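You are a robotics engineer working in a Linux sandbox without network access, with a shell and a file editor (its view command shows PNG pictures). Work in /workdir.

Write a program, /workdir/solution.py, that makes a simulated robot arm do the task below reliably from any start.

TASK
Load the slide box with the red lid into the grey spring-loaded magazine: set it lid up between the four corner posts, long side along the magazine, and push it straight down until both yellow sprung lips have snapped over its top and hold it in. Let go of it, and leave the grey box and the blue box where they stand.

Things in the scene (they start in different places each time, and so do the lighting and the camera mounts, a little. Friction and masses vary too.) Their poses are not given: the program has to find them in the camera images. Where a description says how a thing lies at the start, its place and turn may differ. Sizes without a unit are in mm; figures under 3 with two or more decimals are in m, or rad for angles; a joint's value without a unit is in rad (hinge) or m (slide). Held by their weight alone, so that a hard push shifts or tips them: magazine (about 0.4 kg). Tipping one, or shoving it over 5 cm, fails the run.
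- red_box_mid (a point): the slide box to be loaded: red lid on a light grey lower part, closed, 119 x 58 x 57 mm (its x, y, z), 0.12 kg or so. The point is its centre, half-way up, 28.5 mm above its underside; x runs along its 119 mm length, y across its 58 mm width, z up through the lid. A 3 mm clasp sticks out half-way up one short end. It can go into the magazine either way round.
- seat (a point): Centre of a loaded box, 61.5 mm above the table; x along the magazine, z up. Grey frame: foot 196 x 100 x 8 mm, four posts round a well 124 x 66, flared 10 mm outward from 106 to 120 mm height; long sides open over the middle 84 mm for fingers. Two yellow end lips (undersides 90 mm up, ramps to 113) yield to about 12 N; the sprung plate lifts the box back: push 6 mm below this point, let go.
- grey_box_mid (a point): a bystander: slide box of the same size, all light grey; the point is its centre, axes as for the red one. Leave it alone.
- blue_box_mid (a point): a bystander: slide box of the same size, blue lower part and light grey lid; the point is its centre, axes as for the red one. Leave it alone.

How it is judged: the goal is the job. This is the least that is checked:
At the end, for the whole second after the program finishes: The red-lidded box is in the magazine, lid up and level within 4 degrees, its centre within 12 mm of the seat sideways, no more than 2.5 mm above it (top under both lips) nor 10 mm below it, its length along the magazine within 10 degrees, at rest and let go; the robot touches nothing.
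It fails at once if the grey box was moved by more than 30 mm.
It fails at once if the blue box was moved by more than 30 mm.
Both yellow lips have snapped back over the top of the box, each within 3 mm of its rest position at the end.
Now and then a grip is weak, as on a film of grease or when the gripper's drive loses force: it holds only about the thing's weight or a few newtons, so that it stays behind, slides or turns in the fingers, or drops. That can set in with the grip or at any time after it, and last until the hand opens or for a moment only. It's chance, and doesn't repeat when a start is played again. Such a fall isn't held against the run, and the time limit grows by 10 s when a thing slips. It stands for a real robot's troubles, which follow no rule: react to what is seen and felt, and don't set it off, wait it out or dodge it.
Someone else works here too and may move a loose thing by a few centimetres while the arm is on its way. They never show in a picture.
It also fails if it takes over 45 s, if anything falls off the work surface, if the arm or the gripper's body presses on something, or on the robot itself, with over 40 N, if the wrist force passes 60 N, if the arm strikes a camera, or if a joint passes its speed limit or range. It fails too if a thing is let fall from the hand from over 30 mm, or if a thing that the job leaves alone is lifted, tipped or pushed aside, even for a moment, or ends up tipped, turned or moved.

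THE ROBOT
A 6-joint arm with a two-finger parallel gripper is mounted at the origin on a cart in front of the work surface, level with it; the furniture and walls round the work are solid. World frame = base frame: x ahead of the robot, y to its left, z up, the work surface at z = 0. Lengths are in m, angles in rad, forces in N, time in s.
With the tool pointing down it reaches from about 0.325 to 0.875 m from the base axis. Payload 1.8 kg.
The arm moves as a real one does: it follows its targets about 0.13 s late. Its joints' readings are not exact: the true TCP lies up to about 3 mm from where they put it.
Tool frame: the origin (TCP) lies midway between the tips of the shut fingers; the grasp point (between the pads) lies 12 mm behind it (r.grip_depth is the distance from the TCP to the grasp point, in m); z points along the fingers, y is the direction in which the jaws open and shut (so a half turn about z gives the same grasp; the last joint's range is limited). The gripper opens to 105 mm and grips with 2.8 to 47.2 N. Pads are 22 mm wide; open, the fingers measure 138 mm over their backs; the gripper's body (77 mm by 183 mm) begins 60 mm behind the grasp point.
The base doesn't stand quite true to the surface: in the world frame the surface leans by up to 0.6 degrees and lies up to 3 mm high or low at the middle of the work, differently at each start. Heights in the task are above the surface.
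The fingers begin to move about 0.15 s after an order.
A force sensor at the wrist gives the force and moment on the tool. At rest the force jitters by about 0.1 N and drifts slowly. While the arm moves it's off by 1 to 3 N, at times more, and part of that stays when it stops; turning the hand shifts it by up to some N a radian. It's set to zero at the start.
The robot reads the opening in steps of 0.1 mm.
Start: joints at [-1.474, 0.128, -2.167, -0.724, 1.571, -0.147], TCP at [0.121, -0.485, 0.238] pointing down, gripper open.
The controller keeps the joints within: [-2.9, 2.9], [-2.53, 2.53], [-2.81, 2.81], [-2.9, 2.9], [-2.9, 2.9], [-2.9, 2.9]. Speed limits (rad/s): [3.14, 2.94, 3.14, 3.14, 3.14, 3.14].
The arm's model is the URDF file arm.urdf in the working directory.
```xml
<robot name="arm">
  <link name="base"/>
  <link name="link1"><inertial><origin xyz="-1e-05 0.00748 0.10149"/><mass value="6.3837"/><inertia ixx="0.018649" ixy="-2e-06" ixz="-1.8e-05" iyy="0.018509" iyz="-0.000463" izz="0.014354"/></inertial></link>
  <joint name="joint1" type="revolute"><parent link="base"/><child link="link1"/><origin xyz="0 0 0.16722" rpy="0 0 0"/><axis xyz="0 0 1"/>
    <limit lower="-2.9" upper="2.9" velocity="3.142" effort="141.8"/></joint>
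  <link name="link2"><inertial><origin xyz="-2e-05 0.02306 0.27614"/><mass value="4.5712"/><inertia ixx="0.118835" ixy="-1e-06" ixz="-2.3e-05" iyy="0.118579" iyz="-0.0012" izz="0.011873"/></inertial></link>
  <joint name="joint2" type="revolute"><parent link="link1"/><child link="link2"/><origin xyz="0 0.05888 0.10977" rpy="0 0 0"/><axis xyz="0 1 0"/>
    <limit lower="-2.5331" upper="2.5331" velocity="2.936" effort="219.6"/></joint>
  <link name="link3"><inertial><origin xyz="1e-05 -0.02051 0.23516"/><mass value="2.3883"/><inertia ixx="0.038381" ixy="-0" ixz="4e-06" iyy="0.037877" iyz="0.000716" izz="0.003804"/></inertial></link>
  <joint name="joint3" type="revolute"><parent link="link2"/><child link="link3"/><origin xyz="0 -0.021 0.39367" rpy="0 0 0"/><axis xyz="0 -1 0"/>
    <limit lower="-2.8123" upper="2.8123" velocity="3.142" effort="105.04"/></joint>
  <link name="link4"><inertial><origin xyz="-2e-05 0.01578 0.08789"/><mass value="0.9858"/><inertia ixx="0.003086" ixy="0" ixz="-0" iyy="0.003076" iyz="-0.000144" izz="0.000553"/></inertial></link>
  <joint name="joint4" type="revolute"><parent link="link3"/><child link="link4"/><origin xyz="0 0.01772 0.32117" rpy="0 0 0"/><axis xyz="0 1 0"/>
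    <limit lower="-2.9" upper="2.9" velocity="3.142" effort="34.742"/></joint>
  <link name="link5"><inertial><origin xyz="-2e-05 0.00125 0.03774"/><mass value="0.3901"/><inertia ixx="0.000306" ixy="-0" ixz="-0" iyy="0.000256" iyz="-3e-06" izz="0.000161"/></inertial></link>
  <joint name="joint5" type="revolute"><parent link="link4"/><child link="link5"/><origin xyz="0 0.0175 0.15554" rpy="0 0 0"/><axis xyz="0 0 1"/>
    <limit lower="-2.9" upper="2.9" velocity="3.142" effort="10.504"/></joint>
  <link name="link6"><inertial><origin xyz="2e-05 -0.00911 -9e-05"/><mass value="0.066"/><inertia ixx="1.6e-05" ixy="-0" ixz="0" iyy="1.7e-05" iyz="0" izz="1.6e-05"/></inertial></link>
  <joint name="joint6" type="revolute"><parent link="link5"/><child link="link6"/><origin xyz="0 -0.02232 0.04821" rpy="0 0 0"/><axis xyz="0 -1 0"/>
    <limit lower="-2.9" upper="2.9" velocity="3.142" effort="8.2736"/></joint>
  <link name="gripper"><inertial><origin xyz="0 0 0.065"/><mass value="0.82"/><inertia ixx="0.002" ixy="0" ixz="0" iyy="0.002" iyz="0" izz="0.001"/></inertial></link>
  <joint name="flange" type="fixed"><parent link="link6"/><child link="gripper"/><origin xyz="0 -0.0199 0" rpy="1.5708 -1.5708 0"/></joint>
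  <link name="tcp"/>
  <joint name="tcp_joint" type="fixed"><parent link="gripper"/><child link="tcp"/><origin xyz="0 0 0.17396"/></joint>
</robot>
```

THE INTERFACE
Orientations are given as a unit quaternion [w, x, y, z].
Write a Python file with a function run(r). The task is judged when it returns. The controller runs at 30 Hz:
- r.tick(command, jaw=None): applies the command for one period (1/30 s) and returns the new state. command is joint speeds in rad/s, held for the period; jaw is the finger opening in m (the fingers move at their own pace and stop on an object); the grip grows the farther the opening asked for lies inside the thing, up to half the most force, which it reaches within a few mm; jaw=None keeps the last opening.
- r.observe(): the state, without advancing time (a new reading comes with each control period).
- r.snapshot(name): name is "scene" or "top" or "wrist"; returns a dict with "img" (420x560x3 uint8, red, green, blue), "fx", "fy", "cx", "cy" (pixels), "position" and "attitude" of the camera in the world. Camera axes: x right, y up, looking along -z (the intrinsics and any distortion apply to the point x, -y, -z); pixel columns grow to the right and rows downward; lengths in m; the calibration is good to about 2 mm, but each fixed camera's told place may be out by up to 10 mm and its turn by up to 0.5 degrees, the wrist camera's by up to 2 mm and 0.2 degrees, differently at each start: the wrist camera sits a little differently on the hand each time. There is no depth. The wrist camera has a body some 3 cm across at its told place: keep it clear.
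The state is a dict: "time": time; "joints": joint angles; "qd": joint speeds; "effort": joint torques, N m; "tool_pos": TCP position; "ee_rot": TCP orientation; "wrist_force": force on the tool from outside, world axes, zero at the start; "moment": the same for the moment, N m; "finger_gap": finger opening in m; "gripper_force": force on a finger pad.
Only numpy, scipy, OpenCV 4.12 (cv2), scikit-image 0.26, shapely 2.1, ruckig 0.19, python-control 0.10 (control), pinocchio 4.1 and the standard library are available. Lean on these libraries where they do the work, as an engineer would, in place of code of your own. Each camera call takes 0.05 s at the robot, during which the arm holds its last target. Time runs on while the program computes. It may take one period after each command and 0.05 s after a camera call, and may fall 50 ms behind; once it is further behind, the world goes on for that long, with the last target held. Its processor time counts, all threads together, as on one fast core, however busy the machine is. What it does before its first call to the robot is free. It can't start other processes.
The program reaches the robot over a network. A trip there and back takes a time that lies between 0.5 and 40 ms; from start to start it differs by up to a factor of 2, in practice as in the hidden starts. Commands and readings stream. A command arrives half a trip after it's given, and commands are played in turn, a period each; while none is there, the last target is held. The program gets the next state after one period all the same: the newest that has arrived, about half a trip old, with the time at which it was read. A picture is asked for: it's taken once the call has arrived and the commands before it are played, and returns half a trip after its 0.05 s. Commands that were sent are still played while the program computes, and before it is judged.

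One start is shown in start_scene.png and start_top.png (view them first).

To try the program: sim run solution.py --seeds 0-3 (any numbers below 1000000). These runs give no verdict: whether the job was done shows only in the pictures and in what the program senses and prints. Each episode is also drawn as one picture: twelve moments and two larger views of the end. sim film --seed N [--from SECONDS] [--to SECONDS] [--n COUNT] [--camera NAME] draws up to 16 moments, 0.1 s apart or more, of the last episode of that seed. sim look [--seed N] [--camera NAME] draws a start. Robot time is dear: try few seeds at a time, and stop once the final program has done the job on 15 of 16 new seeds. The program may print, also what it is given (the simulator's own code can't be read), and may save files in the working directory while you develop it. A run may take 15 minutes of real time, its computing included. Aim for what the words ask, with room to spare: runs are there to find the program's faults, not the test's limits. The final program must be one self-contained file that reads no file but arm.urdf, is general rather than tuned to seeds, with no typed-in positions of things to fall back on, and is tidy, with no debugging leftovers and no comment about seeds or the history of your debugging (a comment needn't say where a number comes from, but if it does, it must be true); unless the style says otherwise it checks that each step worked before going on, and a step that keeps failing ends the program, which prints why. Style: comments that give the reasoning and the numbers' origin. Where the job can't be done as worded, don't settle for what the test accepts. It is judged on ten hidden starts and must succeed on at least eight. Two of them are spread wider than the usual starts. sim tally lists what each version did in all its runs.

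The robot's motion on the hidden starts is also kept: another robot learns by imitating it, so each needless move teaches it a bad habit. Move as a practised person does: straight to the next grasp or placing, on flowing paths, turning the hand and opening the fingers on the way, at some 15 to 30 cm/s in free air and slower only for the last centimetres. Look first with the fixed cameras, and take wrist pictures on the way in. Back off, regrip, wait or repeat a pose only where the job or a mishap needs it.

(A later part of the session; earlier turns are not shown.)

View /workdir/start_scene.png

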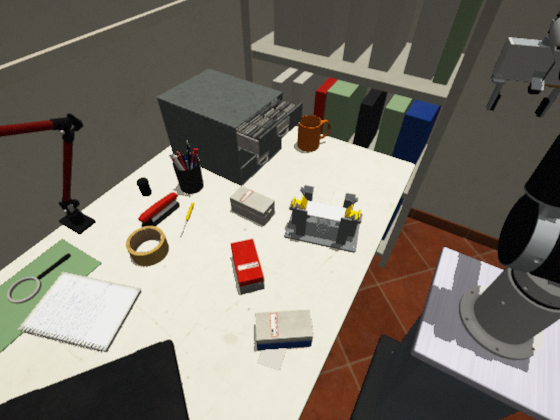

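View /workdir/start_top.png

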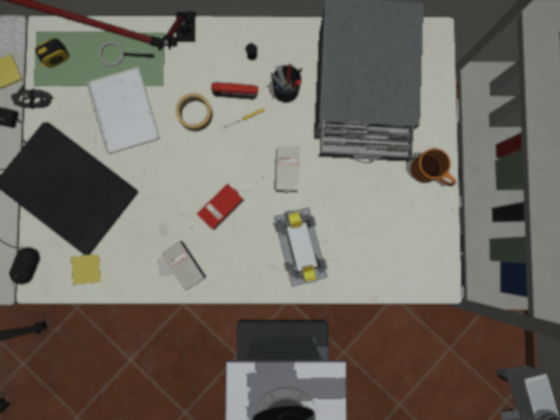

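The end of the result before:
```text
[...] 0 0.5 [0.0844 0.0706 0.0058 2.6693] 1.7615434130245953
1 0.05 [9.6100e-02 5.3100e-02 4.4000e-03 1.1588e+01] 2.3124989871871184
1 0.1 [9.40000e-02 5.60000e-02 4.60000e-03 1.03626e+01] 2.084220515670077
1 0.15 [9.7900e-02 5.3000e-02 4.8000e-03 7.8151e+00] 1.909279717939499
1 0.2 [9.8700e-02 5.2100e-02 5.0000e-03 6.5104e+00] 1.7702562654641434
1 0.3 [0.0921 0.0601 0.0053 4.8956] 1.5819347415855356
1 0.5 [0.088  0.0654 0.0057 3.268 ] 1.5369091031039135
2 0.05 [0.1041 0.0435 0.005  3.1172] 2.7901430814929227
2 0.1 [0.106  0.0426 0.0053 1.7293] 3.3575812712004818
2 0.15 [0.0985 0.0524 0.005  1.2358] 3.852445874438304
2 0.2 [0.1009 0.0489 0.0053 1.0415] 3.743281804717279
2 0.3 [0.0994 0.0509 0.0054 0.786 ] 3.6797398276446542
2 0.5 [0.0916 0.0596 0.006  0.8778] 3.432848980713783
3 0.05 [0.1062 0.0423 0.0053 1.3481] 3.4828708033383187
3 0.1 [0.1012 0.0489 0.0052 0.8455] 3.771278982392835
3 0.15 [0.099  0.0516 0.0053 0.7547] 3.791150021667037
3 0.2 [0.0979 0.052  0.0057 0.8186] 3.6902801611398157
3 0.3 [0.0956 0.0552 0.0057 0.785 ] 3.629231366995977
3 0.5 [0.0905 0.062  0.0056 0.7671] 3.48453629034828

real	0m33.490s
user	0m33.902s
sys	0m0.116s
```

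```bash
cd /workdir; cat > solution.py <<'E'
"""Load the red-lidded slide box into the spring-loaded magazine."""
from collections import namedtuple

import cv2
import numpy as np
import pinocchio as pin
from ruckig import InputParameter, Ruckig, Trajectory
from scipy.optimize import least_squares
from scipy.spatial.transform import Rotation

cv2.setNumThreads(1)

DT = 1 / 30
X, Y, Z, ROLL, PITCH, YAW = range(6)
UP = np.eye(6)[Z]
FLIP = pin.SE3(np.diag([1.0, -1.0, -1.0]), np.zeros(3))

BOX_H = 0.057
BOX_W = 0.058
SEAT_Z = 0.0615
POST_TOP = 0.120
LIP_MID = np.array([0.069, 0, 0.100])
GRIP_BELOW_TOP = 0.028
OPENING = 0.082
SQUEEZE = 0.040


class Failure(Exception):
    """The job can't go on; the message says why."""


def se3(pose):
    return pin.SE3(pin.rpy.rpyToMatrix(*pose[3:]), np.array(pose[:3]))


def pose_of(frame):
    return np.r_[frame.translation, pin.rpy.matrixToRpy(frame.rotation)]


def half_turns(angle):
    return (angle + np.pi / 2) % np.pi - np.pi / 2


def prism(section, width):
    return 1e-3 * np.array([[x, y, z] for x, z in section for y in (-width / 2, width / 2)])


LID = [prism([(-57.2, 6.5), (57.2, 6.5), (57.2, 28.5), (-57.2, 28.5)], 57.3)]
LIP = [prism([(50.3, 90), (87.3, 90), (87.3, 92), (50.3, 92)], 27.3),
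       prism([(50.3, 90), (52.3, 90), (64.6, 111.4), (62.6, 112.4), (50.3, 92)], 27.3),
       prism([(83.8, 90), (87.3, 90), (87.3, 100), (83.8, 100)], 27.3)]
LIPS = LIP + [part * [-1, 1, 1] for part in LIP]

Blob = namedtuple("Blob", "contour edge")
Fit = namedtuple("Fit", "pose support spill")


class View:
    def __init__(self, shot):
        self.focal = np.array([shot["fx"], shot["fy"]])
        self.centre = np.array([shot["cx"], shot["cy"]])
        turn = Rotation.from_quat(np.roll(shot["attitude"], -1)).as_matrix()
        self.frame = pin.SE3(turn, np.array(shot["position"])) * FLIP
        self.rot, self.pos = self.frame.rotation.copy(), self.frame.translation.copy()
        sample = shot["img"][::8, ::8].reshape(-1, 3).astype(np.float32)
        grey = sample[(sample.min(1) > 0.7 * sample.max(1)) & (sample.max(1) > 60)]
        cast = np.median(grey / grey.mean(1, keepdims=True), axis=0) if len(grey) else np.ones(3)
        self.rgb = [c.astype(np.float32) / float(k) for c, k in zip(cv2.split(shot["img"]), cast)]

    def project(self, points):
        p = (points - self.pos) @ self.rot
        return self.centre + self.focal * p[..., :2] / np.maximum(p[..., 2:], 0.01)

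    def on_plane(self, pixels, z):
        rays = np.c_[(pixels - self.centre) / self.focal, np.ones(len(pixels))] @ self.rot.T
        return self.pos + rays * (z - self.pos[2]) / np.minimum(rays[:, 2:], -1e-3)

    def blobs(self, colour):
        r, g, b = self.rgb
        if colour == "red":
            chroma = r - g
            mask = (chroma > 0.3 * r) & (chroma > 14) & (g - b < 0.3 * chroma)
        else:
            chroma = g - b
            mask = (chroma > 0.27 * g) & (chroma > 14) & (g > 0.72 * r) & (g < 1.12 * r)
        mask = cv2.morphologyEx(mask.astype(np.uint8), cv2.MORPH_OPEN, np.ones((3, 3)))
        if colour == "red":
            mask = cv2.morphologyEx(mask, cv2.MORPH_CLOSE, cv2.getStructuringElement(cv2.MORPH_ELLIPSE, (11, 11)))
        contours = cv2.findContours(mask, cv2.RETR_EXTERNAL, cv2.CHAIN_APPROX_NONE)[0]
        contours = [c[:, 0].astype(np.float32) for c in contours if cv2.contourArea(c) > 30]
        return [Blob(c, self._edge(c, chroma)) for c in contours]

    @staticmethod
    def _edge(contour, chroma):
        along = np.roll(contour, -3, 0) - np.roll(contour, 3, 0)
        normal = along[:, ::-1] * np.float32([-1, 1])
        normal /= np.linalg.norm(normal, axis=1, keepdims=True) + 1e-6
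        steps = np.arange(-3.5, 3.6, 0.5, dtype=np.float32)
        at = contour[:, None] + steps[:, None] * normal[:, None]
        profile = cv2.remap(chroma, at[..., 0], at[..., 1], cv2.INTER_LINEAR)
        drop = profile[:, :1] - profile[:, -1:]
        cover = np.clip((profile - profile[:, -1:]) / np.maximum(drop, 1), 0, 1)
        shift = 0.5 * (cover.sum(1) - 0.5) - 3.5
        inside = (contour > 3).all(1) & (contour < np.array(chroma.shape[::-1]) - 4).all(1)
        return (contour + shift[:, None] * normal)[inside & (drop[:, 0] > 12)]

    def hulls(self, parts, frame):
        turn, shift = frame.rotation, frame.translation
        corners = [self.project(part @ turn.T + shift) for part in parts]
        return [c[cv2.convexHull(c.astype(np.float32), returnPoints=False)[:, 0]] for c in corners]

    def distance(self, parts, frame, pixels):
        nearest = np.inf
        for hull in self.hulls(parts, frame):
            side = np.concatenate([hull[1:], hull[:1]]) - hull
            normal = side[:, ::-1] * [1, -1] / (np.hypot(*side.T)[:, None] + 1e-9)
            nearest = np.minimum(nearest, (pixels @ normal.T - (hull * normal).sum(1)).max(1))
        return nearest


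def fit(parts, sights, guess, sigma, parent=pin.SE3.Identity()):
    sigma = np.array(sigma, float)
    free = sigma > 0
    total = sum(len(edge) for _, edge in sights)
    sights = [(view, edge[::len(edge) // 120 + 1]) for view, edge in sights]

    def pose(x):
        p = np.array(guess, float)
        p[free] += x * sigma[free]
        return p

    def misfit(x):
        frame = parent * se3(pose(x))
        return np.concatenate([view.distance(parts, frame, edge) for view, edge in sights])

    x = np.zeros(free.sum())
    for scale in (4.0, 0.7):
        def residuals(x):
            d = misfit(x)
            return np.r_[np.sign(d) * scale * np.sqrt(np.log1p((d / scale) ** 2)), x]
        x = least_squares(residuals, x, method="lm", x_scale="jac", ftol=3e-3, max_nfev=8 * (len(x) + 1)).x
    d = misfit(x)
    frame = parent * se3(pose(x))
    length = sum(cv2.arcLength(h.astype(np.float32), True) for view, _ in sights for h in view.hulls(parts, frame))
    return Fit(pose(x), np.mean(np.abs(d) < 1.5) * total / length, np.mean(d > 3))
E
cat > dev/t1.py <<'E'
import sys,pickle,time;sys.path.insert(0,'.')
from solution import *
np.set_printoptions(suppress=True,precision=2,linewidth=200)
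log,pics=pickle.load(open('data/survey.pkl','rb'))
S=[1e3]*3+[57.3]*3
for p in pics:
    t=time.process_time();v=View(p)
    for col,parts,g in(('red',LID,[.5355,.3289,.0285,0,0,-1.867]),('yellow',LIPS,[.516,-.068,0,0,0,-.48])):
        bl=v.blobs(col);e=[b.edge for b in bl if len(b.edge) and np.median(v.distance(parts,se3(g),b.edge))<6]
        if not e:continue
        t1=time.process_time()
        f=fit(parts,[(v,np.vstack(e))],np.array(g)+[.005,-.005,0,0,0,.03],[.03,.03,.005 if p['name']=='wrist' else 0,0,0,.3])
        print(p['name'],p['tag'],col,f.pose*S,round(f.support,2),round(f.spill,2),'%.0f %.0f ms'%((t1-t)*1e3,(time.process_time()-t1)*1e3));t=time.process_time()
E
OMP_NUM_THREADS=1 python dev/t1.py; python -c "import scipy;print(scipy.__version__)"
```

```text
top start red [ 545.79  330.54   28.5     0.      0.   -107.3 ] 0.87 0.0 11 5 ms
top start yellow [522.25 -69.69   0.     0.     0.   -27.93] 0.36 0.0 5 13 ms
scene start red [ 536.42  323.58   28.5     0.      0.   -107.25] 0.73 0.0 7 5 ms
scene start yellow [512.06 -75.86   0.     0.     0.   -27.52] 0.33 0.0 3 17 ms
wrist moving yellow [513.99 -66.97   4.59   0.     0.   -27.54] 0.44 0.0 6 20 ms
wrist m0 yellow [514.82 -67.92   3.63   0.     0.   -27.25] 0.45 0.0 8 17 ms
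wrist m1 yellow [514.84 -68.37   2.93   0.     0.   -27.22] 0.45 0.0 7 19 ms
wrist m2 yellow [514.77 -69.96   0.74   0.     0.   -26.14] 0.27 0.0 7 24 ms
wrist m3 yellow [516.06 -69.38   2.05   0.     0.   -26.98] 0.39 0.0 8 24 ms
wrist m4 yellow [516.09 -67.49   2.09   0.     0.   -27.15] 0.45 0.0 8 21 ms
wrist m5 yellow [515.73 -67.58   2.29   0.     0.   -27.27] 0.45 0.0 8 19 ms
wrist b0 red [ 534.44  330.09   30.99    0.      0.   -106.57] 0.93 0.06 6 8 ms
wrist b1 red [ 534.96  329.82   31.55    0.      0.   -106.58] 0.93 0.06 5 9 ms
wrist b2 red [ 534.97  329.15   31.45    0.      0.   -106.49] 0.89 0.0 5 9 ms
wrist b3 red [ 534.13  326.32   31.69    0.      0.   -106.59] 0.75 0.01 7 16 ms
top b3 red [ 543.92  331.26   28.5     0.      0.   -105.09] 0.4 0.0 7 6 ms
top b3 yellow [522.27 -69.69   0.     0.     0.   -27.95] 0.35 0.0 5 15 ms
scene b3 red [ 536.77  323.63   28.5     0.      0.   -106.6 ] 0.39 0.0 6 6 ms
scene b3 yellow [509.48 -76.96   0.     0.     0.   -25.17] 0.18 0.0 3 16 ms
1.16.1
```

```bash
cd /workdir; python - <<'E'
s=open('solution.py').read()
s=s.replace('''from scipy.spatial.transform import Rotation
''','''from scipy.spatial.transform import Rotation
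from shapely import Polygon, union_all
''')
s=s.replace('''(-57.2, 28.5)], 57.3)]''','''(-57.2, 28.5)], 57.3),
       prism([(-60.6, 3), (60.6, 3), (60.6, 15.5), (-60.6, 15.5)], 15)]''')
s=s.replace('''    def __init__(self, shot):
''','''    def __init__(self, shot, rows=None):
''').replace('''cv2.split(shot["img"])''','''cv2.split(shot["img"][:rows])''')
s=s.replace('''            return np.r_[np.sign(d) * scale * np.sqrt(np.log1p((d / scale) ** 2)), x]''','''            c = np.where(d > 0, 3 * scale, scale)
            return np.r_[np.sign(d) * c * np.sqrt(np.log1p((d / c) ** 2)), x]''')
s=s.replace('''sum(cv2.arcLength(h.astype(np.float32), True) for view, _ in sights for h in view.hulls(parts, frame))''','''sum(union_all([Polygon(h) for h in view.hulls(parts, frame)]).length for view, _ in sights)''')
s+='''

def locate_box(view, z, near=None, reach=0.08):
    """The box standing lid up with its centre at about height z, or None."""
    best = None
    for blob in view.blobs("red"):
        flat = view.on_plane(blob.contour, z + BOX_H / 2 - 0.004)[:, :2]
        middle, sides, angle = cv2.minAreaRect(flat.astype(np.float32) * 1e3)
        middle = np.array(middle) / 1e3
        if len(blob.edge) < 30 or not (45 < min(sides) < 90 and 70 < max(sides) < 150):
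            continue
        if not 0.3 < np.hypot(*middle) < 0.875 or (near is not None and np.hypot(*(middle - near[:2])) > reach):
            continue
        yaw = np.radians(angle + (90 if sides[1] > sides[0] else 0))
        found = fit(LID, [(view, blob.edge)], [*middle, z, 0, 0, yaw], [0.03, 0.03, 0.004 * view.close, 0, 0, 0.3])
        if found.support > 0.4 and found.spill < 0.1 and (best is None or found.support > best.support):
            best = found
    return best


def lip_blobs(view, z):
    out = []
    for blob in view.blobs("yellow"):
        flat = view.on_plane(blob.contour, z + LIP_MID[2])[:, :2]
        middle, sides, _ = cv2.minAreaRect(flat.astype(np.float32) * 1e3)
        if len(blob.edge) > 15 and 12 < min(sides) and max(sides) < 65:
            out.append((np.array(middle) / 1e3, blob.edge))
    return out


def locate_magazine(view):
    best = None
    for (a, edge_a), (b, edge_b) in combinations(lip_blobs(view, 0), 2):
        if abs(np.hypot(*(a - b)) - 2 * LIP_MID[0]) < 0.02 and 0.3 < np.hypot(*(a + b) / 2) < 0.875:
            guess = [*(a + b) / 2, 0, 0, 0, np.arctan2(*(a - b)[::-1])]
            found = fit(LIPS, [(view, np.vstack([edge_a, edge_b]))], guess, [0.03, 0.03, 0, 0, 0, 0.3])
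            if found.support > 0.35 and (best is None or found.support > best.support):
                best = found
    return best


def sight_lips(view, magazine):
    """Edge points of the lips near where they're expected, and the mean shift from there."""
    blobs = lip_blobs(view, magazine[Z])
    edges, shifts = [], []
    for end in (1, -1):
        expected = se3(magazine).act(LIP_MID * [end, 1, 1])[:2]
        close = [(m - expected, e) for m, e in blobs if np.hypot(*(m - expected)) < 0.065]
        if close:
            shift, edge = max(close, key=lambda c: len(c[1]))
            edges.append(edge)
            shifts.append(shift)
    if not edges:
        return None, None
    return np.vstack(edges), shifts[np.argmax([len(e) for e in edges])]


class Stroke:
    def __init__(self, delta, speed, start, bow):
        self.delta, self.start, self.bow = delta, start, bow
        length = np.linalg.norm(delta[:3]) + np.linalg.norm(bow)
        size = max(length, 1e-4)
        turn = max(np.linalg.norm(delta[3:]), 1e-4)
        ask = InputParameter(1)
        ask.current_position, ask.target_position = [0.0], [1.0]
        ask.max_velocity = [min(speed / size, 1.4 / turn)]
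        ask.max_acceleration = [min(0.9 / size, 4 / turn)]
        ask.max_jerk = [min(5 / size, 20 / turn, 1000)]
        self.profile = Trajectory(1)
        Ruckig(1).calculate(ask, self.profile)
        self.end = start + self.profile.duration

    def offset(self, time):
        s = self.profile.at_time(np.clip(time - self.start, 0, self.profile.duration))[0][0]
        return s * self.delta + 4 * s * (1 - s) * self.bow


class Arm:
    def __init__(self, r):
        self.model = pin.buildModelFromUrdf("arm.urdf")
        self.data = self.model.createData()
        self.tcp = self.model.getFrameId("tcp")
        self.r = r
        self.state = r.observe()
        self.joints = np.array(self.state["joints"])
        self.origin = pose_of(self.hand)
        self.strokes = []
        self.clock = 0.0
        self.jaw = None
        self.mount = View(r.snapshot("wrist")).frame.actInv(self.hand)

    def tool(self, joints):
        pin.framesForwardKinematics(self.model, self.data, joints)
        return self.data.oMf[self.tcp].copy()

    @property
    def hand(self):
        return self.tool(self.state["joints"]) * FLIP

    @property
    def target(self):
        return self.origin + sum(s.offset(self.clock) for s in self.strokes)

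    @property
    def goal(self):
        return self.origin + sum(s.delta for s in self.strokes)

    @property
    def end(self):
        return max([self.clock] + [s.end for s in self.strokes])

    def move(self, delta, speed, start=None, end=None, bow=np.zeros(6)):
        stroke = Stroke(np.array(delta, float), speed, self.clock, bow)
        duration = stroke.profile.duration
        stroke.start = max(self.clock, start or 0, (end or 0) - duration)
        stroke.end = stroke.start + duration
        self.strokes.append(stroke)
        return stroke.end

    def step(self, rate=1.0):
        self.clock += rate * DT
        wanted = se3(self.target) * FLIP
        joints = self.joints.copy()
        for _ in range(3):
            tool = self.tool(joints)
            error = np.r_[wanted.translation - tool.translation, pin.log3(wanted.rotation @ tool.rotation.T)]
            jacobian = pin.computeFrameJacobian(self.model, self.data, joints, self.tcp, pin.LOCAL_WORLD_ALIGNED)
            joints += np.linalg.solve(jacobian, error)
        speeds = (joints - self.joints) / DT
        speeds /= max(1, np.max(np.abs(speeds) / (0.8 * self.model.velocityLimit)))
        if np.any(np.abs(self.joints + speeds * DT) > self.model.upperPositionLimit - 0.02):
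            raise Failure("the way leads out of the arm's reach")
        self.joints += speeds * DT
        self.state = self.r.tick(speeds, self.jaw)

    def play(self, until=None, watch=None):
        until = self.end if until is None else until
        while self.clock < until:
            self.step()
            if watch:
                watch()

    def halt(self, ticks=5):
        for rate in np.linspace(1, 0, ticks + 2)[1:-1]:
            self.step(rate)
        self.origin, self.strokes = self.target, []

    def look(self, name):
        view = View(self.r.snapshot(name), 335 if name == "wrist" else None)
        view.close = name == "wrist"
        return view


def log(*a):
    print(*[np.round(x * [1e3, 1e3, 1e3, 57.3, 57.3, 57.3], 1) if isinstance(x, np.ndarray) and x.shape == (6,) else x for x in a])


def bow_round_base(start, goal):
    s = np.linspace(0, 1, 30)[:, None]
    line = start[:2] + s * (goal - start)[:2]
    outward = line[15] / np.hypot(*line[15])
    least = min(0.37, np.hypot(*start[:2]), np.hypot(*goal[:2])) - 0.002
    for size in np.arange(0, 0.2, 0.005):
        if np.hypot(*(line + 4 * s * (1 - s) * size * outward).T).min() > least:
            break
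    return np.r_[size * outward, 0, 0, 0, 0]


def hand_yaws(pose):
    bearing = np.arctan2(pose[Y], pose[X])
    yaws = pose[YAW] + np.pi * np.arange(-3, 4)
    return yaws[np.abs(yaws - bearing) < 2.7]


def run(r):
    np.set_printoptions(suppress=True)
    arm = Arm(r)
    top = arm.look("top")
    box, mag = locate_box(top, BOX_H / 2), locate_magazine(top)
    log("top", *box, *mag)
    box, mag = box.pose, mag.pose
    now = arm.target
    box[YAW], mag[YAW] = min(product(hand_yaws(box), hand_yaws(mag)), key=lambda y: abs(y[0] - now[YAW]) + abs(y[1] - y[0]))
    grip = box + (BOX_H / 2 - GRIP_BELOW_TOP) * UP
    across = grip - now
    across[Z] = 0
    arrive = arm.move(across, 0.32, bow=bow_round_base(now, grip))
    arm.jaw = OPENING
    down = arm.move((grip[Z] + 0.06 - now[Z]) * UP, 0.2, end=arrive + 0.35)
    arm.move(-0.06 * UP, 0.08, start=down - 0.35)
    for when in (arrive - 0.35, down - 0.05):
        arm.play(when)
        f = locate_box(arm.look("wrist"), box[Z], box)
        f.pose[YAW] = box[YAW] + half_turns(f.pose[YAW] - box[YAW])
        log(arm.state["time"], "wrist", *f, pose_of(arm.hand))
        arm.move(f.pose - box, 0.15)
        box = f.pose
    arm.play()
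    arm.jaw = SQUEEZE
    arm.play(arm.clock + 0.3)
    m2 = locate_magazine(arm.look("top"))
    log("top2", m2 and m2.pose)
    while arm.state["gripper_force"] < 15 and arm.clock < down + 3:
        arm.step()
    log(arm.state["time"], "grip", arm.state["finger_gap"], arm.state["gripper_force"], pose_of(arm.hand))
    held = pose_of(arm.hand.actInv(se3(box)))
    log("held", held)
    mag[Z] = box[Z] - BOX_H / 2

    def hand_for(z):
        p = pose_of(se3(mag + z * UP) * se3(held).inverse())
        p[YAW] = mag[YAW] + half_turns(p[YAW] - mag[YAW])
        return p

    over = hand_for(0.150 + BOX_H / 2)
    across = over - arm.goal
    arm.move(across[Z] * UP, 0.25)
    across[Z] = 0
    arrive = arm.move(across, 0.3, start=arm.clock + 0.45)
    arm.move((SEAT_Z - 0.006 - 0.150 - BOX_H / 2) * UP, 0.06, start=arrive - 0.15)
    sights = []
    for when in (arrive - 0.6, arrive):
        arm.play(when)
        v = arm.look("wrist")
        hand = v.frame * arm.mount
        blob = max(v.blobs("red"), key=lambda b: len(b.edge))
        f = fit(LID, [(v, blob.edge)], held, [0.02, 0.003, 0.02, 0, 0.3, 0.02], hand)
        log(arm.state["time"], "inhand", *f)
        held = f.pose
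        held[PITCH] = 0
        arm.step()
        edge, shift = sight_lips(v, mag)
        if edge is not None:
            sights.append((v, edge))
            f = fit(LIPS, sights[-1:], mag + np.r_[shift, 0, 0, 0, 0], [0.03, 0.03, 0.002, 0, 0, 0.02])
            log("mag", *f, shift)
            if len(sights) > 1:
                arm.step()
                f = fit(LIPS, sights, f.pose, [0.03, 0.03, 0.003, 0, 0, 0.02])
                log("joint", *f)
            mag = f.pose
        arm.move(hand_for(SEAT_Z - 0.006) - arm.goal, 0.15)
    arm.play(arm.end + 0.3)
    log(arm.state["time"], "bottom", pose_of(arm.hand), arm.goal, arm.state["wrist_force"])
    arm.look("wrist")
    arm.jaw = OPENING
    arm.play(arm.clock + 0.4)
    arm.move(0.10 * UP, 0.2)
    arm.play(arm.end + 0.1)
    v = arm.look("wrist")
    log("end", *fit(LIPS, [(v, sight_lips(v, mag)[0])], mag, [0.03, 0.03, 0.004, 0, 0, 0.1]))
    blob = max(v.blobs("red"), key=lambda b: len(b.edge))
    log("end box", *fit(LID, [(v, blob.edge)], mag + SEAT_Z * UP, [0.02, 0.02, 0.02, 0, 0.1, 0.1]))
'''
s=s.replace("from collections import namedtuple\n","from collections import namedtuple\nfrom itertools import combinations, product\n")
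open('solution.py','w').write(s)
E
cat > dev/wrap.py <<'E'

_run=run
class _Rec:
    def __init__(s,r): s.r=r;s.log=[];s.pics=[];s.grip_depth=r.grip_depth
    def observe(s): return s.r.observe()
    def tick(s,c,jaw=None):
        st=s.r.tick(c,jaw);s.log.append((np.array(c),jaw,st));return st
    def snapshot(s,n):
        p=s.r.snapshot(n);s.pics.append(dict(p,name=n,state=s.r.observe()));return p
def run(r):
    import pickle,zlib
    w=_Rec(r)
    try:_run(w)
    finally:
        key='%08x'%zlib.crc32(np.round([p for p in w.pics if p['name']=='top'][0]['position'],5).tobytes())
        print('KEY',key)
        pickle.dump((w.log,w.pics),open('/workdir/data/run_%s.pkl'%key,'wb'))
E
cat > dev/go.sh <<'E'
#!/bin/bash
# usage: go.sh seeds [extra file]
cd /workdir; cat solution.py $2 dev/wrap.py > dev/dbg.py
sim run dev/dbg.py --seeds $1 | tee dev/last.txt
python - <<'P'
import re,os
s=None
for l in open('/workdir/dev/last.txt'):
    m=re.match(r'seed (\d+):',l)
    if m:s=m[1]
    m=re.search(r'KEY (\w+)',l)
    if m:os.replace(f'/workdir/data/run_{m[1]}.pkl',f'/workdir/data/s{s}.pkl')
P
E
chmod +x dev/go.sh
cat > dev/show.py <<'E'
import sys,pickle,numpy as np,cv2
import matplotlib;matplotlib.use('Agg');import matplotlib.pyplot as plt
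seeds=sys.argv[1:];fig,ax=plt.subplots(len(seeds),4,figsize=(22,4.2*len(seeds)),squeeze=False);rows=[]
for a,s in zip(ax,seeds):
    log,pics=pickle.load(open(f'/workdir/data/s{s}.pkl','rb'));g=lambda k:np.array([l[2][k] for l in log])
    t=g('time');p=g('tool_pos');f=g('wrist_force')
    a[0].plot(t,p[:,2]);a[0].plot(t[1:],np.linalg.norm(np.diff(p,axis=0),axis=1)/np.maximum(np.diff(t),1e-3));a[0].plot(t,g('finger_gap'));a[0].set_title(s)
    for c in pics:a[0].axvline(c['state']['time'],c='k',lw=.4)
    a[1].plot(t,f);a[1].plot(t,g('gripper_force'),'k');a[1].plot(t,g('moment')*10,':')
    m=np.linalg.norm(p[:,:2]-p[-1,:2],axis=1)<.02
    a[2].plot(p[m,2]*1e3,f[m,2],'.-');a[3].plot((p[m,:2]-p[-1,:2])*1e3,p[m,2]*1e3,'.-');a[3].set_xlim(-8,8)
    for x in a:x.grid()
    rows+=[cv2.putText(c['img'][:,:,::-1].copy(),'%s %.1f'%(s,c['state']['time']),(5,410),0,.8,(0,255,255),2) for c in pics[2:]]
plt.tight_layout();plt.savefig('/workdir/dev/p.png',dpi=85)
n=4 if len(rows)<=16 else 7
while len(rows)%n:rows.append(rows[0]*0)
m=np.vstack([np.hstack(rows[i:i+n]) for i in range(0,len(rows),n)]);k=2000/max(m.shape)
cv2.imwrite('/workdir/dev/m.png',cv2.resize(m,None,fx=k,fy=k,interpolation=cv2.INTER_AREA))
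E
dev/go.sh 0-1; python dev/show.py 0 1
```

View /workdir/dev/m.png

View /workdir/dev/p.png

```text
seed 0: ran (13.03 s)
  peaks (forces smoothed over 0.04 s; joint_speed as a share of its limit): {'wrist_N': 10.76, 'joint_speed': 0.51}
  printed:
    top [545.9 331.   28.5   0.    0.   72.7] 0.8447698650907697 0.0 [522.2 -69.7   0.    0.    0.  152.1] 0.7502099579703357 0.0
    3.3583 wrist [ 534.2  330.4   31.4    0.     0.  -106.6] 0.9526929988815619 0.0 [ 528.4  274.2  215.4    0.3    0.2 -105.5]
    4.0583 wrist [ 535.2  329.7   31.7    0.     0.  -106.6] 0.978318464393634 0.0 [ 538.3  331.2  100.5    0.5    0.4 -106.6]
    top2 [522.3 -69.7   0.    0.    0.  152.1]
    5.2583 grip 0.058338 23.564563393592834 [ 534.5  329.5   31.5   -0.1   -0.1 -106.6]
    held [-0.4  0.6  0.2  0.1  0.1  0. ]
    6.9583 inhand [-0.6 -0.8  1.1  0.1  0.6  0. ] 0.6168317644363205 0.0
    mag [515.6 -68.1   2.1   0.    0.  -27.3] 0.37293678903395466 0.0 [-0.00561392 -0.00021037]
    7.625 inhand [-0.8 -0.8  1.2  0.1  0.9 -0. ] 0.6098111254279392 0.0
    mag [514.9 -68.3   2.7   0.    0.  -27.2] 0.37297824501987265 0.0 [ 0.00132121 -0.00183284]
    joint [515.1 -68.3   1.2   0.    0.  -27.3] 0.37487995464758544 0.0
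    10.125 bottom [517.3 -68.4  56.1  -0.   -0.2 -27.3] [516.1 -68.   55.5  -0.1   0.  -27.3] [-5.95370379 -0.19840293 10.74875683]
    end [515.2 -68.6   2.9   0.    0.  -27.3] 0.7404194941124613 0.0
    end box [516.1 -68.1  63.    0.   -0.  -27.2] 0.8165990551859188 0.0
    KEY 92de3af1
seed 1: ran (13.29 s)
  peaks (forces smoothed over 0.04 s; joint_speed as a share of its limit): {'wrist_N': 10.96, 'joint_speed': 0.31}
  printed:
    top [435.9 358.7  28.5   0.    0.  171.4] 0.8809505650865399 0.0 [ 558.   -72.4    0.     0.     0.  -154.1] 0.7749313765954131 0.0
    3.4333 wrist [438.2 348.3  27.1   0.    0.   -8. ] 0.943454509746047 0.0 [434.6 296.3 216.5   0.2  -0.2 -13.2]
    4.1333 wrist [439.6 347.6  27.8   0.    0.   -7.8] 0.9765943926795354 0.0 [438.1 351.8  96.3   0.3  -0.4  -7.9]
    top2 [ 558.1  -72.4    0.     0.     0.  -154.2]
    5.375 grip 0.058338 23.598883487284184 [439.6 347.6  28.   -0.    0.   -7.8]
    held [ 0.   0.  -0.1  0.  -0.   0. ]
    7.2083 inhand [ 0.3  1.   0.8  0.   1.1 -0. ] 0.5884086691539692 0.019230769230769232
    mag [563.5 -81.3  -0.7   0.    0.   26.6] 0.8448222280849916 0.0 [ 0.00663457 -0.00934869]
    7.875 inhand [0.3 1.1 0.6 0.  1.1 0. ] 0.6290131629919121 0.0
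    mag [563.1 -82.7  -0.7   0.    0.   26.5] 0.35251426959503296 0.0 [ 0.00303963 -0.00055437]
    joint [563.5 -82.4  -2.    0.    0.   26.4] 0.5848060622832169 0.0
    10.375 bottom [565.1 -83.9  53.9  -0.2  -0.2  26.4] [563.7 -83.5  53.   -0.   -0.   26.4] [-1.73958792  5.31321249 10.91248133]
    end [563.8 -82.3  -0.    0.    0.   26.2] 0.748955247422891 0.0
    end box [564.9 -82.1  60.2   0.   -0.4  26.5] 0.8144555815446536 0.0
    KEY 1e27f6a0
seed 0 drawn, picture: /workdir/pics/film_5_0.png
seed 1 drawn, picture: /workdir/pics/film_5_1.png
2 run
```

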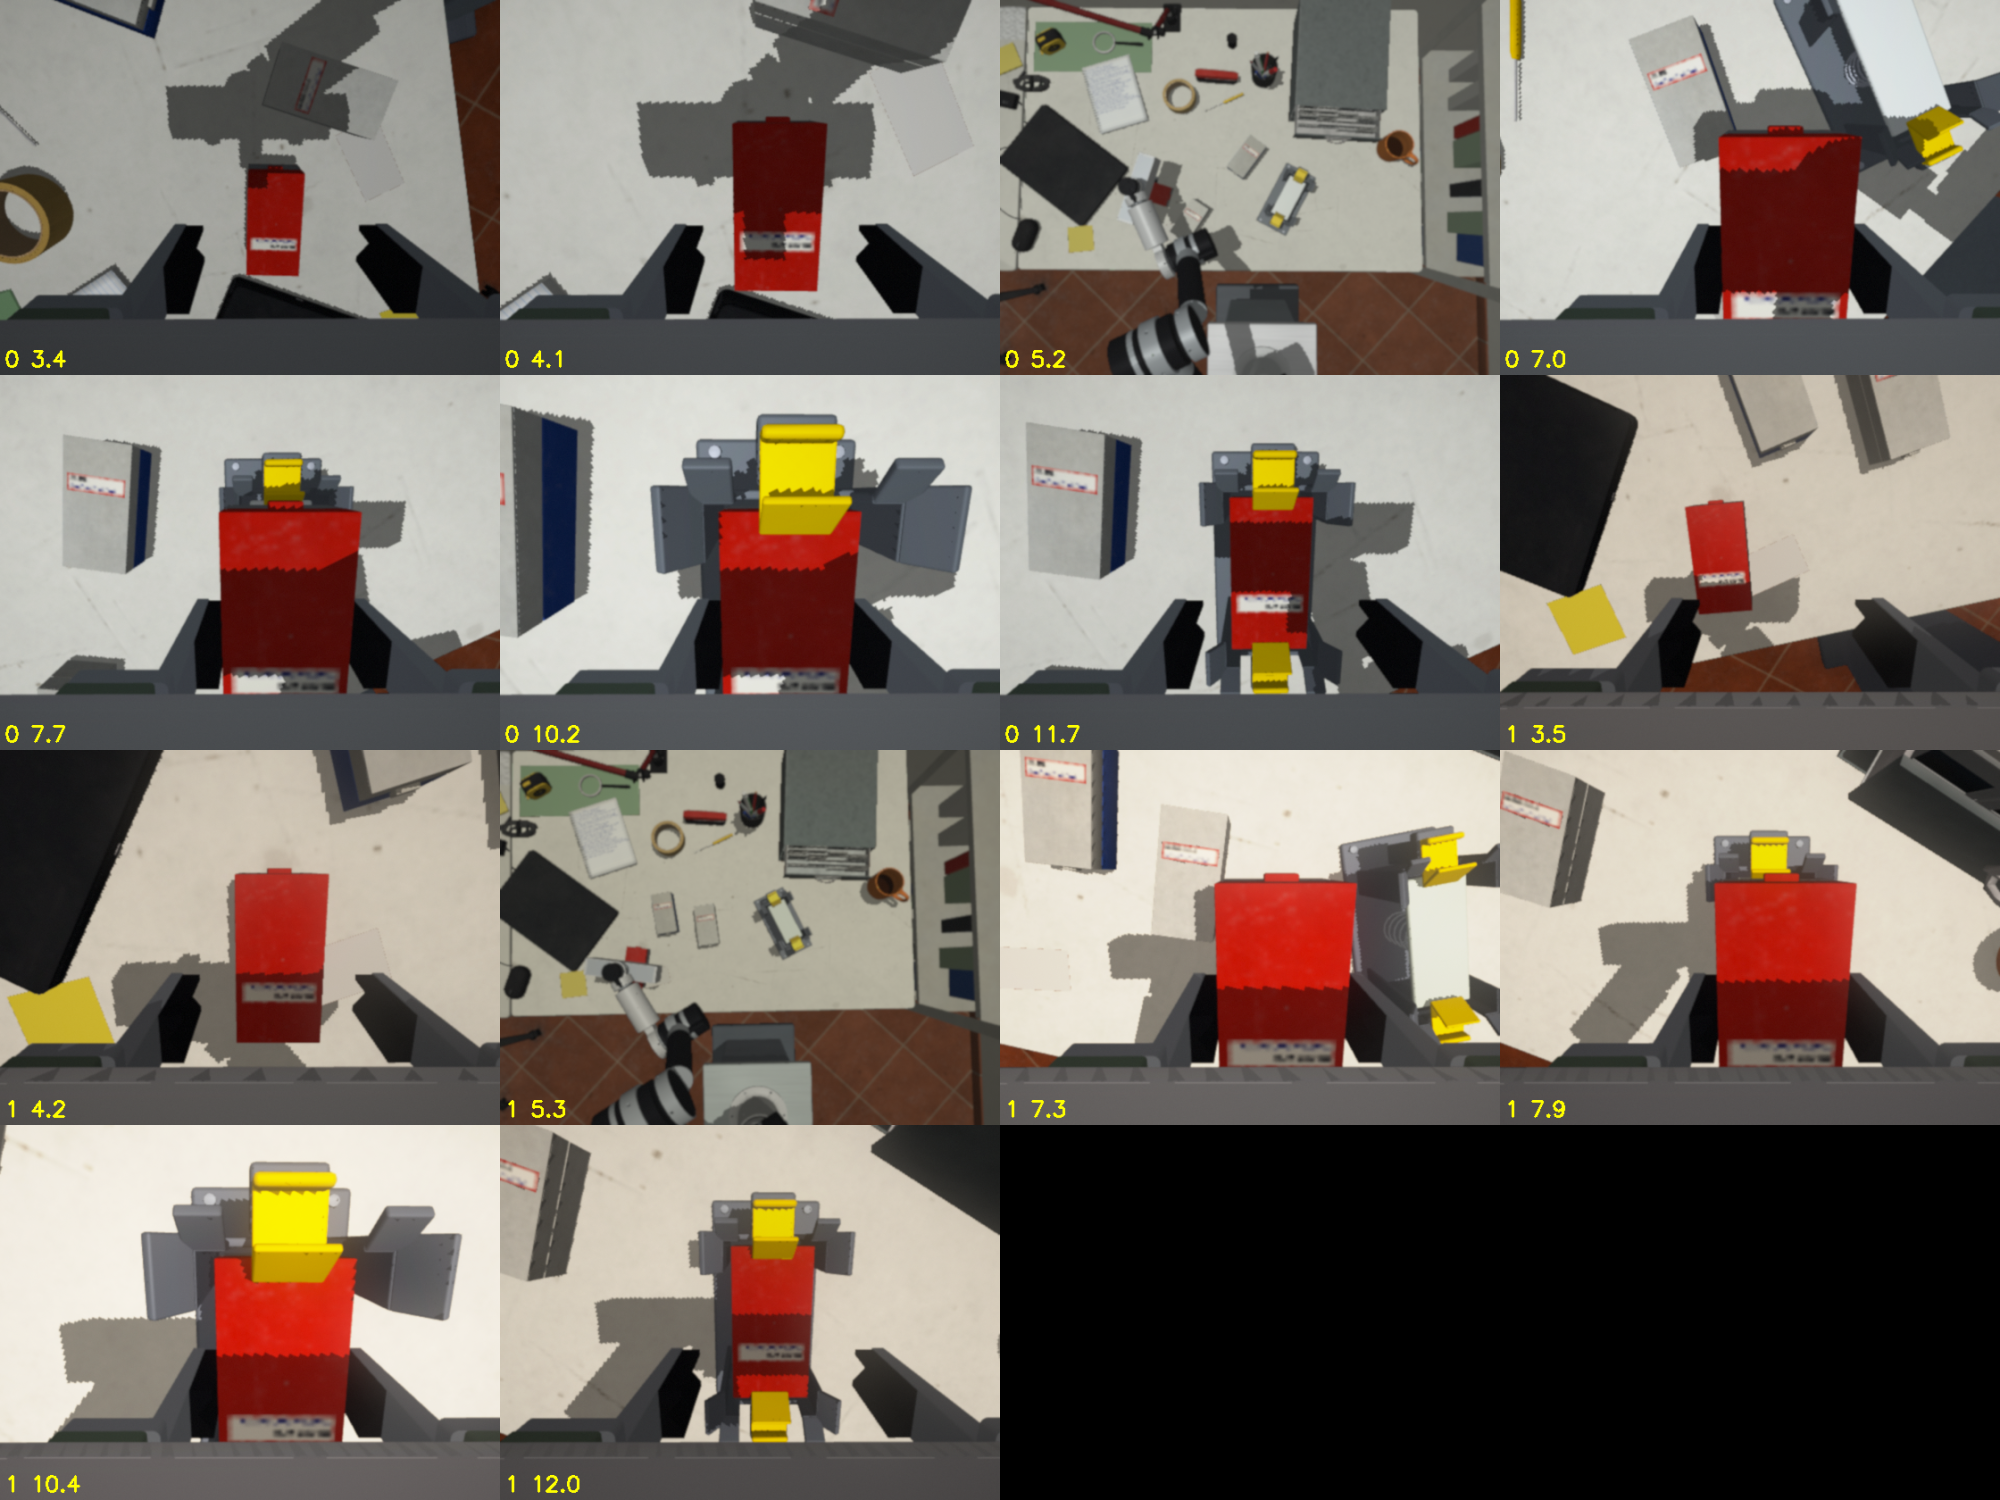

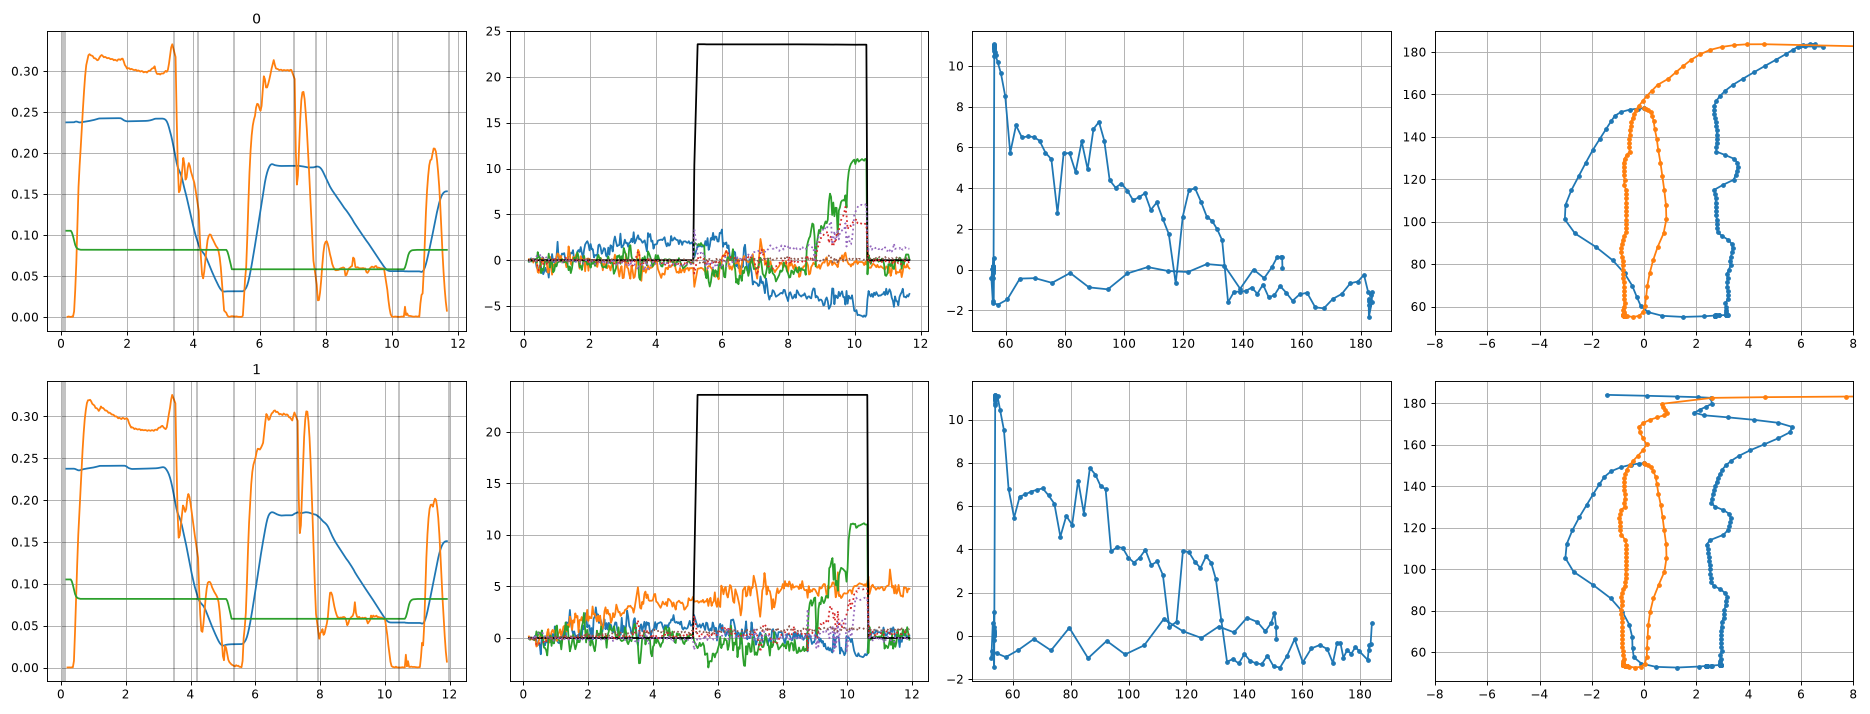

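```bash
cd /workdir; python -c "
import pickle,numpy as np
np.set_printoptions(suppress=True,precision=2,linewidth=200)
log,pics=pickle.load(open('data/s1.pkl','rb'))
for c,j,s in log:
  if 8.5<s['time']<10.9: print('%.2f'%s['time'],s['tool_pos']*1e3,s['wrist_force'],s['moment'],round(s['finger_gap']*1e3,1),round(s['gripper_force'],1))
"; sim film --seed 1 --from 9.6 --to 11.1 --n 6 --camera scene
```

View /workdir/pics/film_5_1.png

```text
8.51 [565.1  -83.76 147.99] [ 0.29  4.74 -0.92] [0.04 0.   0.08] 58.3 23.6
8.54 [565.02 -83.81 145.98] [-0.01  5.21 -1.31] [0.04 0.01 0.08] 58.3 23.6
8.57 [564.94 -83.84 143.99] [ 0.44  4.81 -1.27] [0.04 0.01 0.06] 58.3 23.6
8.61 [564.89 -83.86 142.03] [ 0.13  5.53 -1.16] [ 0.03 -0.01  0.09] 58.3 23.6
8.64 [564.83 -83.85 140.03] [-0.18  4.92 -0.85] [0.03 0.01 0.09] 58.3 23.6
8.68 [564.79 -83.85 138.05] [-0.01  4.67 -1.28] [0.04 0.01 0.08] 58.3 23.6
8.71 [564.74 -83.83 136.04] [ 0.24  4.63 -1.07] [0.04 0.01 0.07] 58.3 23.6
8.74 [564.71 -83.83 134.02] [ 0.45  4.69 -1.2 ] [0.05 0.   0.1 ] 58.3 23.6
8.78 [564.69 -83.86 132.03] [-1.3   3.9   0.72] [-0.13  0.28  0.08] 58.3 23.6
8.81 [564.83 -83.84 130.17] [0.35 5.04 2.61] [0.08 0.03 0.07] 58.3 23.6
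8.84 [565.15 -83.96 128.52] [0.26 4.43 3.39] [0.08 0.03 0.07] 58.3 23.6
8.88 [565.37 -84.   126.76] [-0.08  4.65  3.68] [0.06 0.01 0.07] 58.3 23.6
8.91 [565.42 -84.03 124.85] [-0.58  4.51  3.13] [0.05 0.03 0.08] 58.3 23.6
8.94 [565.41 -84.03 122.87] [-0.41  4.76  3.43] [0.05 0.02 0.05] 58.3 23.6
8.97 [565.37 -84.01 120.84] [-0.43  4.76  3.87] [0.04 0.02 0.07] 58.3 23.6
9.01 [565.32 -84.   118.78] [-0.06  4.68  3.93] [0.04 0.03 0.07] 58.3 23.6
9.04 [565.15 -83.96 116.59] [1.18 4.47 0.66] [-0.   -0.1   0.08] 58.3 23.6
9.07 [564.64 -83.81 114.04] [0.07 4.27 0.39] [-0.   -0.02  0.07] 58.3 23.6
9.11 [564.51 -83.77 111.86] [0.03 4.09 2.81] [ 0.07 -0.08  0.06] 58.3 23.6
9.14 [564.55 -83.77 109.83] [-0.35  4.93  3.44] [0.12 0.04 0.09] 58.3 23.6
9.18 [564.58 -83.79 107.82] [-0.06  4.81  3.27] [0.14 0.04 0.08] 58.3 23.6
9.21 [564.58 -83.77 105.8 ] [-0.45  4.83  3.98] [0.13 0.05 0.1 ] 58.3 23.6
9.24 [564.59 -83.78 103.83] [-0.28  5.1   3.61] [0.16 0.06 0.09] 58.3 23.6
9.28 [564.62 -83.79 101.87] [-0.81  5.24  3.38] [0.14 0.06 0.1 ] 58.3 23.6
9.31 [564.63 -83.79  99.88] [-0.54  5.22  3.62] [0.16 0.07 0.1 ] 58.3 23.6
9.34 [564.65 -83.8   97.92] [-1.01  4.53  4.08] [0.17 0.06 0.1 ] 58.3 23.6
9.38 [564.67 -83.8   95.94] [-1.12  3.91  4.09] [0.14 0.09 0.08] 58.3 23.6
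9.41 [564.68 -83.81  93.95] [-0.9   5.09  3.9 ] [0.16 0.09 0.09] 58.3 23.6
9.44 [564.77 -83.81  92.06] [-1.21  4.83  6.78] [ 0.25 -0.    0.08] 58.3 23.6
9.47 [565.04 -83.89  90.32] [-0.98  4.98  6.93] [0.31 0.04 0.1 ] 58.3 23.6
9.51 [565.22 -83.93  88.51] [-1.28  5.02  7.46] [0.29 0.09 0.11] 58.3 23.6
9.54 [565.3  -83.97  86.62] [-1.41  5.39  7.76] [0.27 0.12 0.11] 58.3 23.6
9.57 [565.23 -83.95  84.55] [0.35 5.41 5.66] [ 0.2  -0.13  0.06] 58.3 23.6
9.61 [565.24 -83.95  82.57] [-0.97  5.09  7.18] [0.23 0.09 0.08] 58.3 23.6
9.64 [565.18 -83.97  80.49] [-0.11  3.95  5.13] [ 0.08 -0.09  0.06] 58.3 23.6
9.68 [565.16 -83.96  78.46] [0.13 4.34 5.54] [ 0.11 -0.01  0.06] 58.3 23.6
9.71 [565.16 -83.95  76.42] [0.11 6.38 4.58] [0.26 0.15 0.07] 58.3 23.6
9.74 [565.08 -83.92  74.35] [0.   4.07 6.11] [ 0.11 -0.04  0.07] 58.3 23.6
9.78 [565.08 -83.93  72.34] [-1.51  4.17  6.49] [0.14 0.09 0.08] 58.3 23.6
9.81 [565.06 -83.93  70.32] [-0.94  3.88  6.82] [0.14 0.11 0.08] 58.3 23.6
9.84 [565.05 -83.92  68.32] [-1.21  4.    6.75] [0.1  0.17 0.07] 58.3 23.6
9.88 [565.04 -83.92  66.33] [-1.35  4.25  6.67] [0.13 0.18 0.09] 58.3 23.6
9.91 [565.05 -83.93  64.34] [-1.67  4.36  6.54] [0.17 0.19 0.1 ] 58.3 23.6
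9.94 [565.06 -83.92  62.38] [-1.47  4.32  6.44] [0.19 0.18 0.08] 58.3 23.6
9.97 [565.08 -83.9   60.44] [0.19 4.32 5.46] [ 0.23 -0.13  0.09] 58.3 23.6
10.01 [565.03 -83.89  58.53] [0.03 4.36 6.8 ] [ 0.27 -0.08  0.06] 58.3 23.6
10.04 [565.04 -83.87  56.92] [0.04 4.59 9.51] [0.34 0.06 0.07] 58.3 23.6
10.07 [565.02 -83.89  55.62] [-0.11  4.65 10.42] [0.37 0.09 0.09] 58.3 23.6
10.11 [565.02 -83.89  54.72] [-0.39  4.63 11.07] [0.29 0.01 0.08] 58.3 23.6
10.14 [565.01 -83.88  54.16] [-0.08  4.29 11.05] [0.33 0.04 0.1 ] 58.3 23.6
10.18 [565.02 -83.89  53.92] [-0.65  4.8  11.12] [0.35 0.15 0.07] 58.3 23.6
10.21 [565.02 -83.88  53.86] [-1.23  5.01 11.04] [0.42 0.26 0.09] 58.3 23.6
10.24 [565.03 -83.9   53.88] [-1.52  5.06 11.08] [0.42 0.36 0.09] 58.3 23.6
10.28 [565.04 -83.88  53.88] [-1.73  5.04 10.69] [0.45 0.39 0.08] 58.3 23.6
10.31 [565.04 -83.88  53.89] [-1.77  5.13 10.76] [0.45 0.37 0.08] 58.3 23.6
10.34 [565.07 -83.89  53.91] [-1.48  5.21 10.91] [0.48 0.37 0.11] 58.3 23.6
10.38 [565.06 -83.88  53.91] [-1.74  5.31 10.91] [0.48 0.37 0.1 ] 58.3 23.6
10.48 [565.07 -83.89  53.92] [-1.86  5.19 11.09] [0.47 0.38 0.09] 58.3 23.6
10.52 [565.07 -83.9   53.91] [-1.76  5.07 11.14] [0.48 0.39 0.09] 58.3 23.6
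10.55 [565.06 -83.88  53.91] [-1.55  5.24 11.02] [0.48 0.39 0.1 ] 58.3 23.6
10.58 [565.07 -83.89  53.91] [-1.68  5.01 11.01] [0.48 0.39 0.1 ] 58.3 23.6
10.62 [565.06 -83.88  53.91] [-1.6   5.4  11.01] [0.48 0.38 0.1 ] 58.3 23.6
10.65 [564.72 -83.81  53.53] [-0.34  5.97 -1.46] [0.17 0.08 0.08] 60.5 0.0
10.68 [564.68 -83.83  53.56] [0.4  4.26 1.08] [ 0.01 -0.01  0.09] 64.8 0.0
10.72 [564.52 -83.77  53.37] [ 0.02  4.66 -0.17] [0.03 0.02 0.08] 70.1 0.0
10.75 [564.5  -83.76  53.35] [0.54 5.05 0.07] [ 0.07 -0.    0.06] 75.6 0.0
10.78 [564.52 -83.76  53.37] [0.6  5.17 0.06] [ 0.06 -0.02  0.07] 78.9 0.0
10.82 [564.49 -83.77  53.34] [ 0.43  4.92 -0.  ] [0.03 0.01 0.07] 80.4 0.0
10.85 [564.51 -83.78  53.36] [0.46 4.9  0.25] [ 0.02 -0.01  0.08] 81.3 0.0
10.88 [564.49 -83.76  53.34] [0.76 4.68 0.16] [0.05 0.01 0.06] 81.6 0.0
picture: /workdir/pics/part_0_1.png
```

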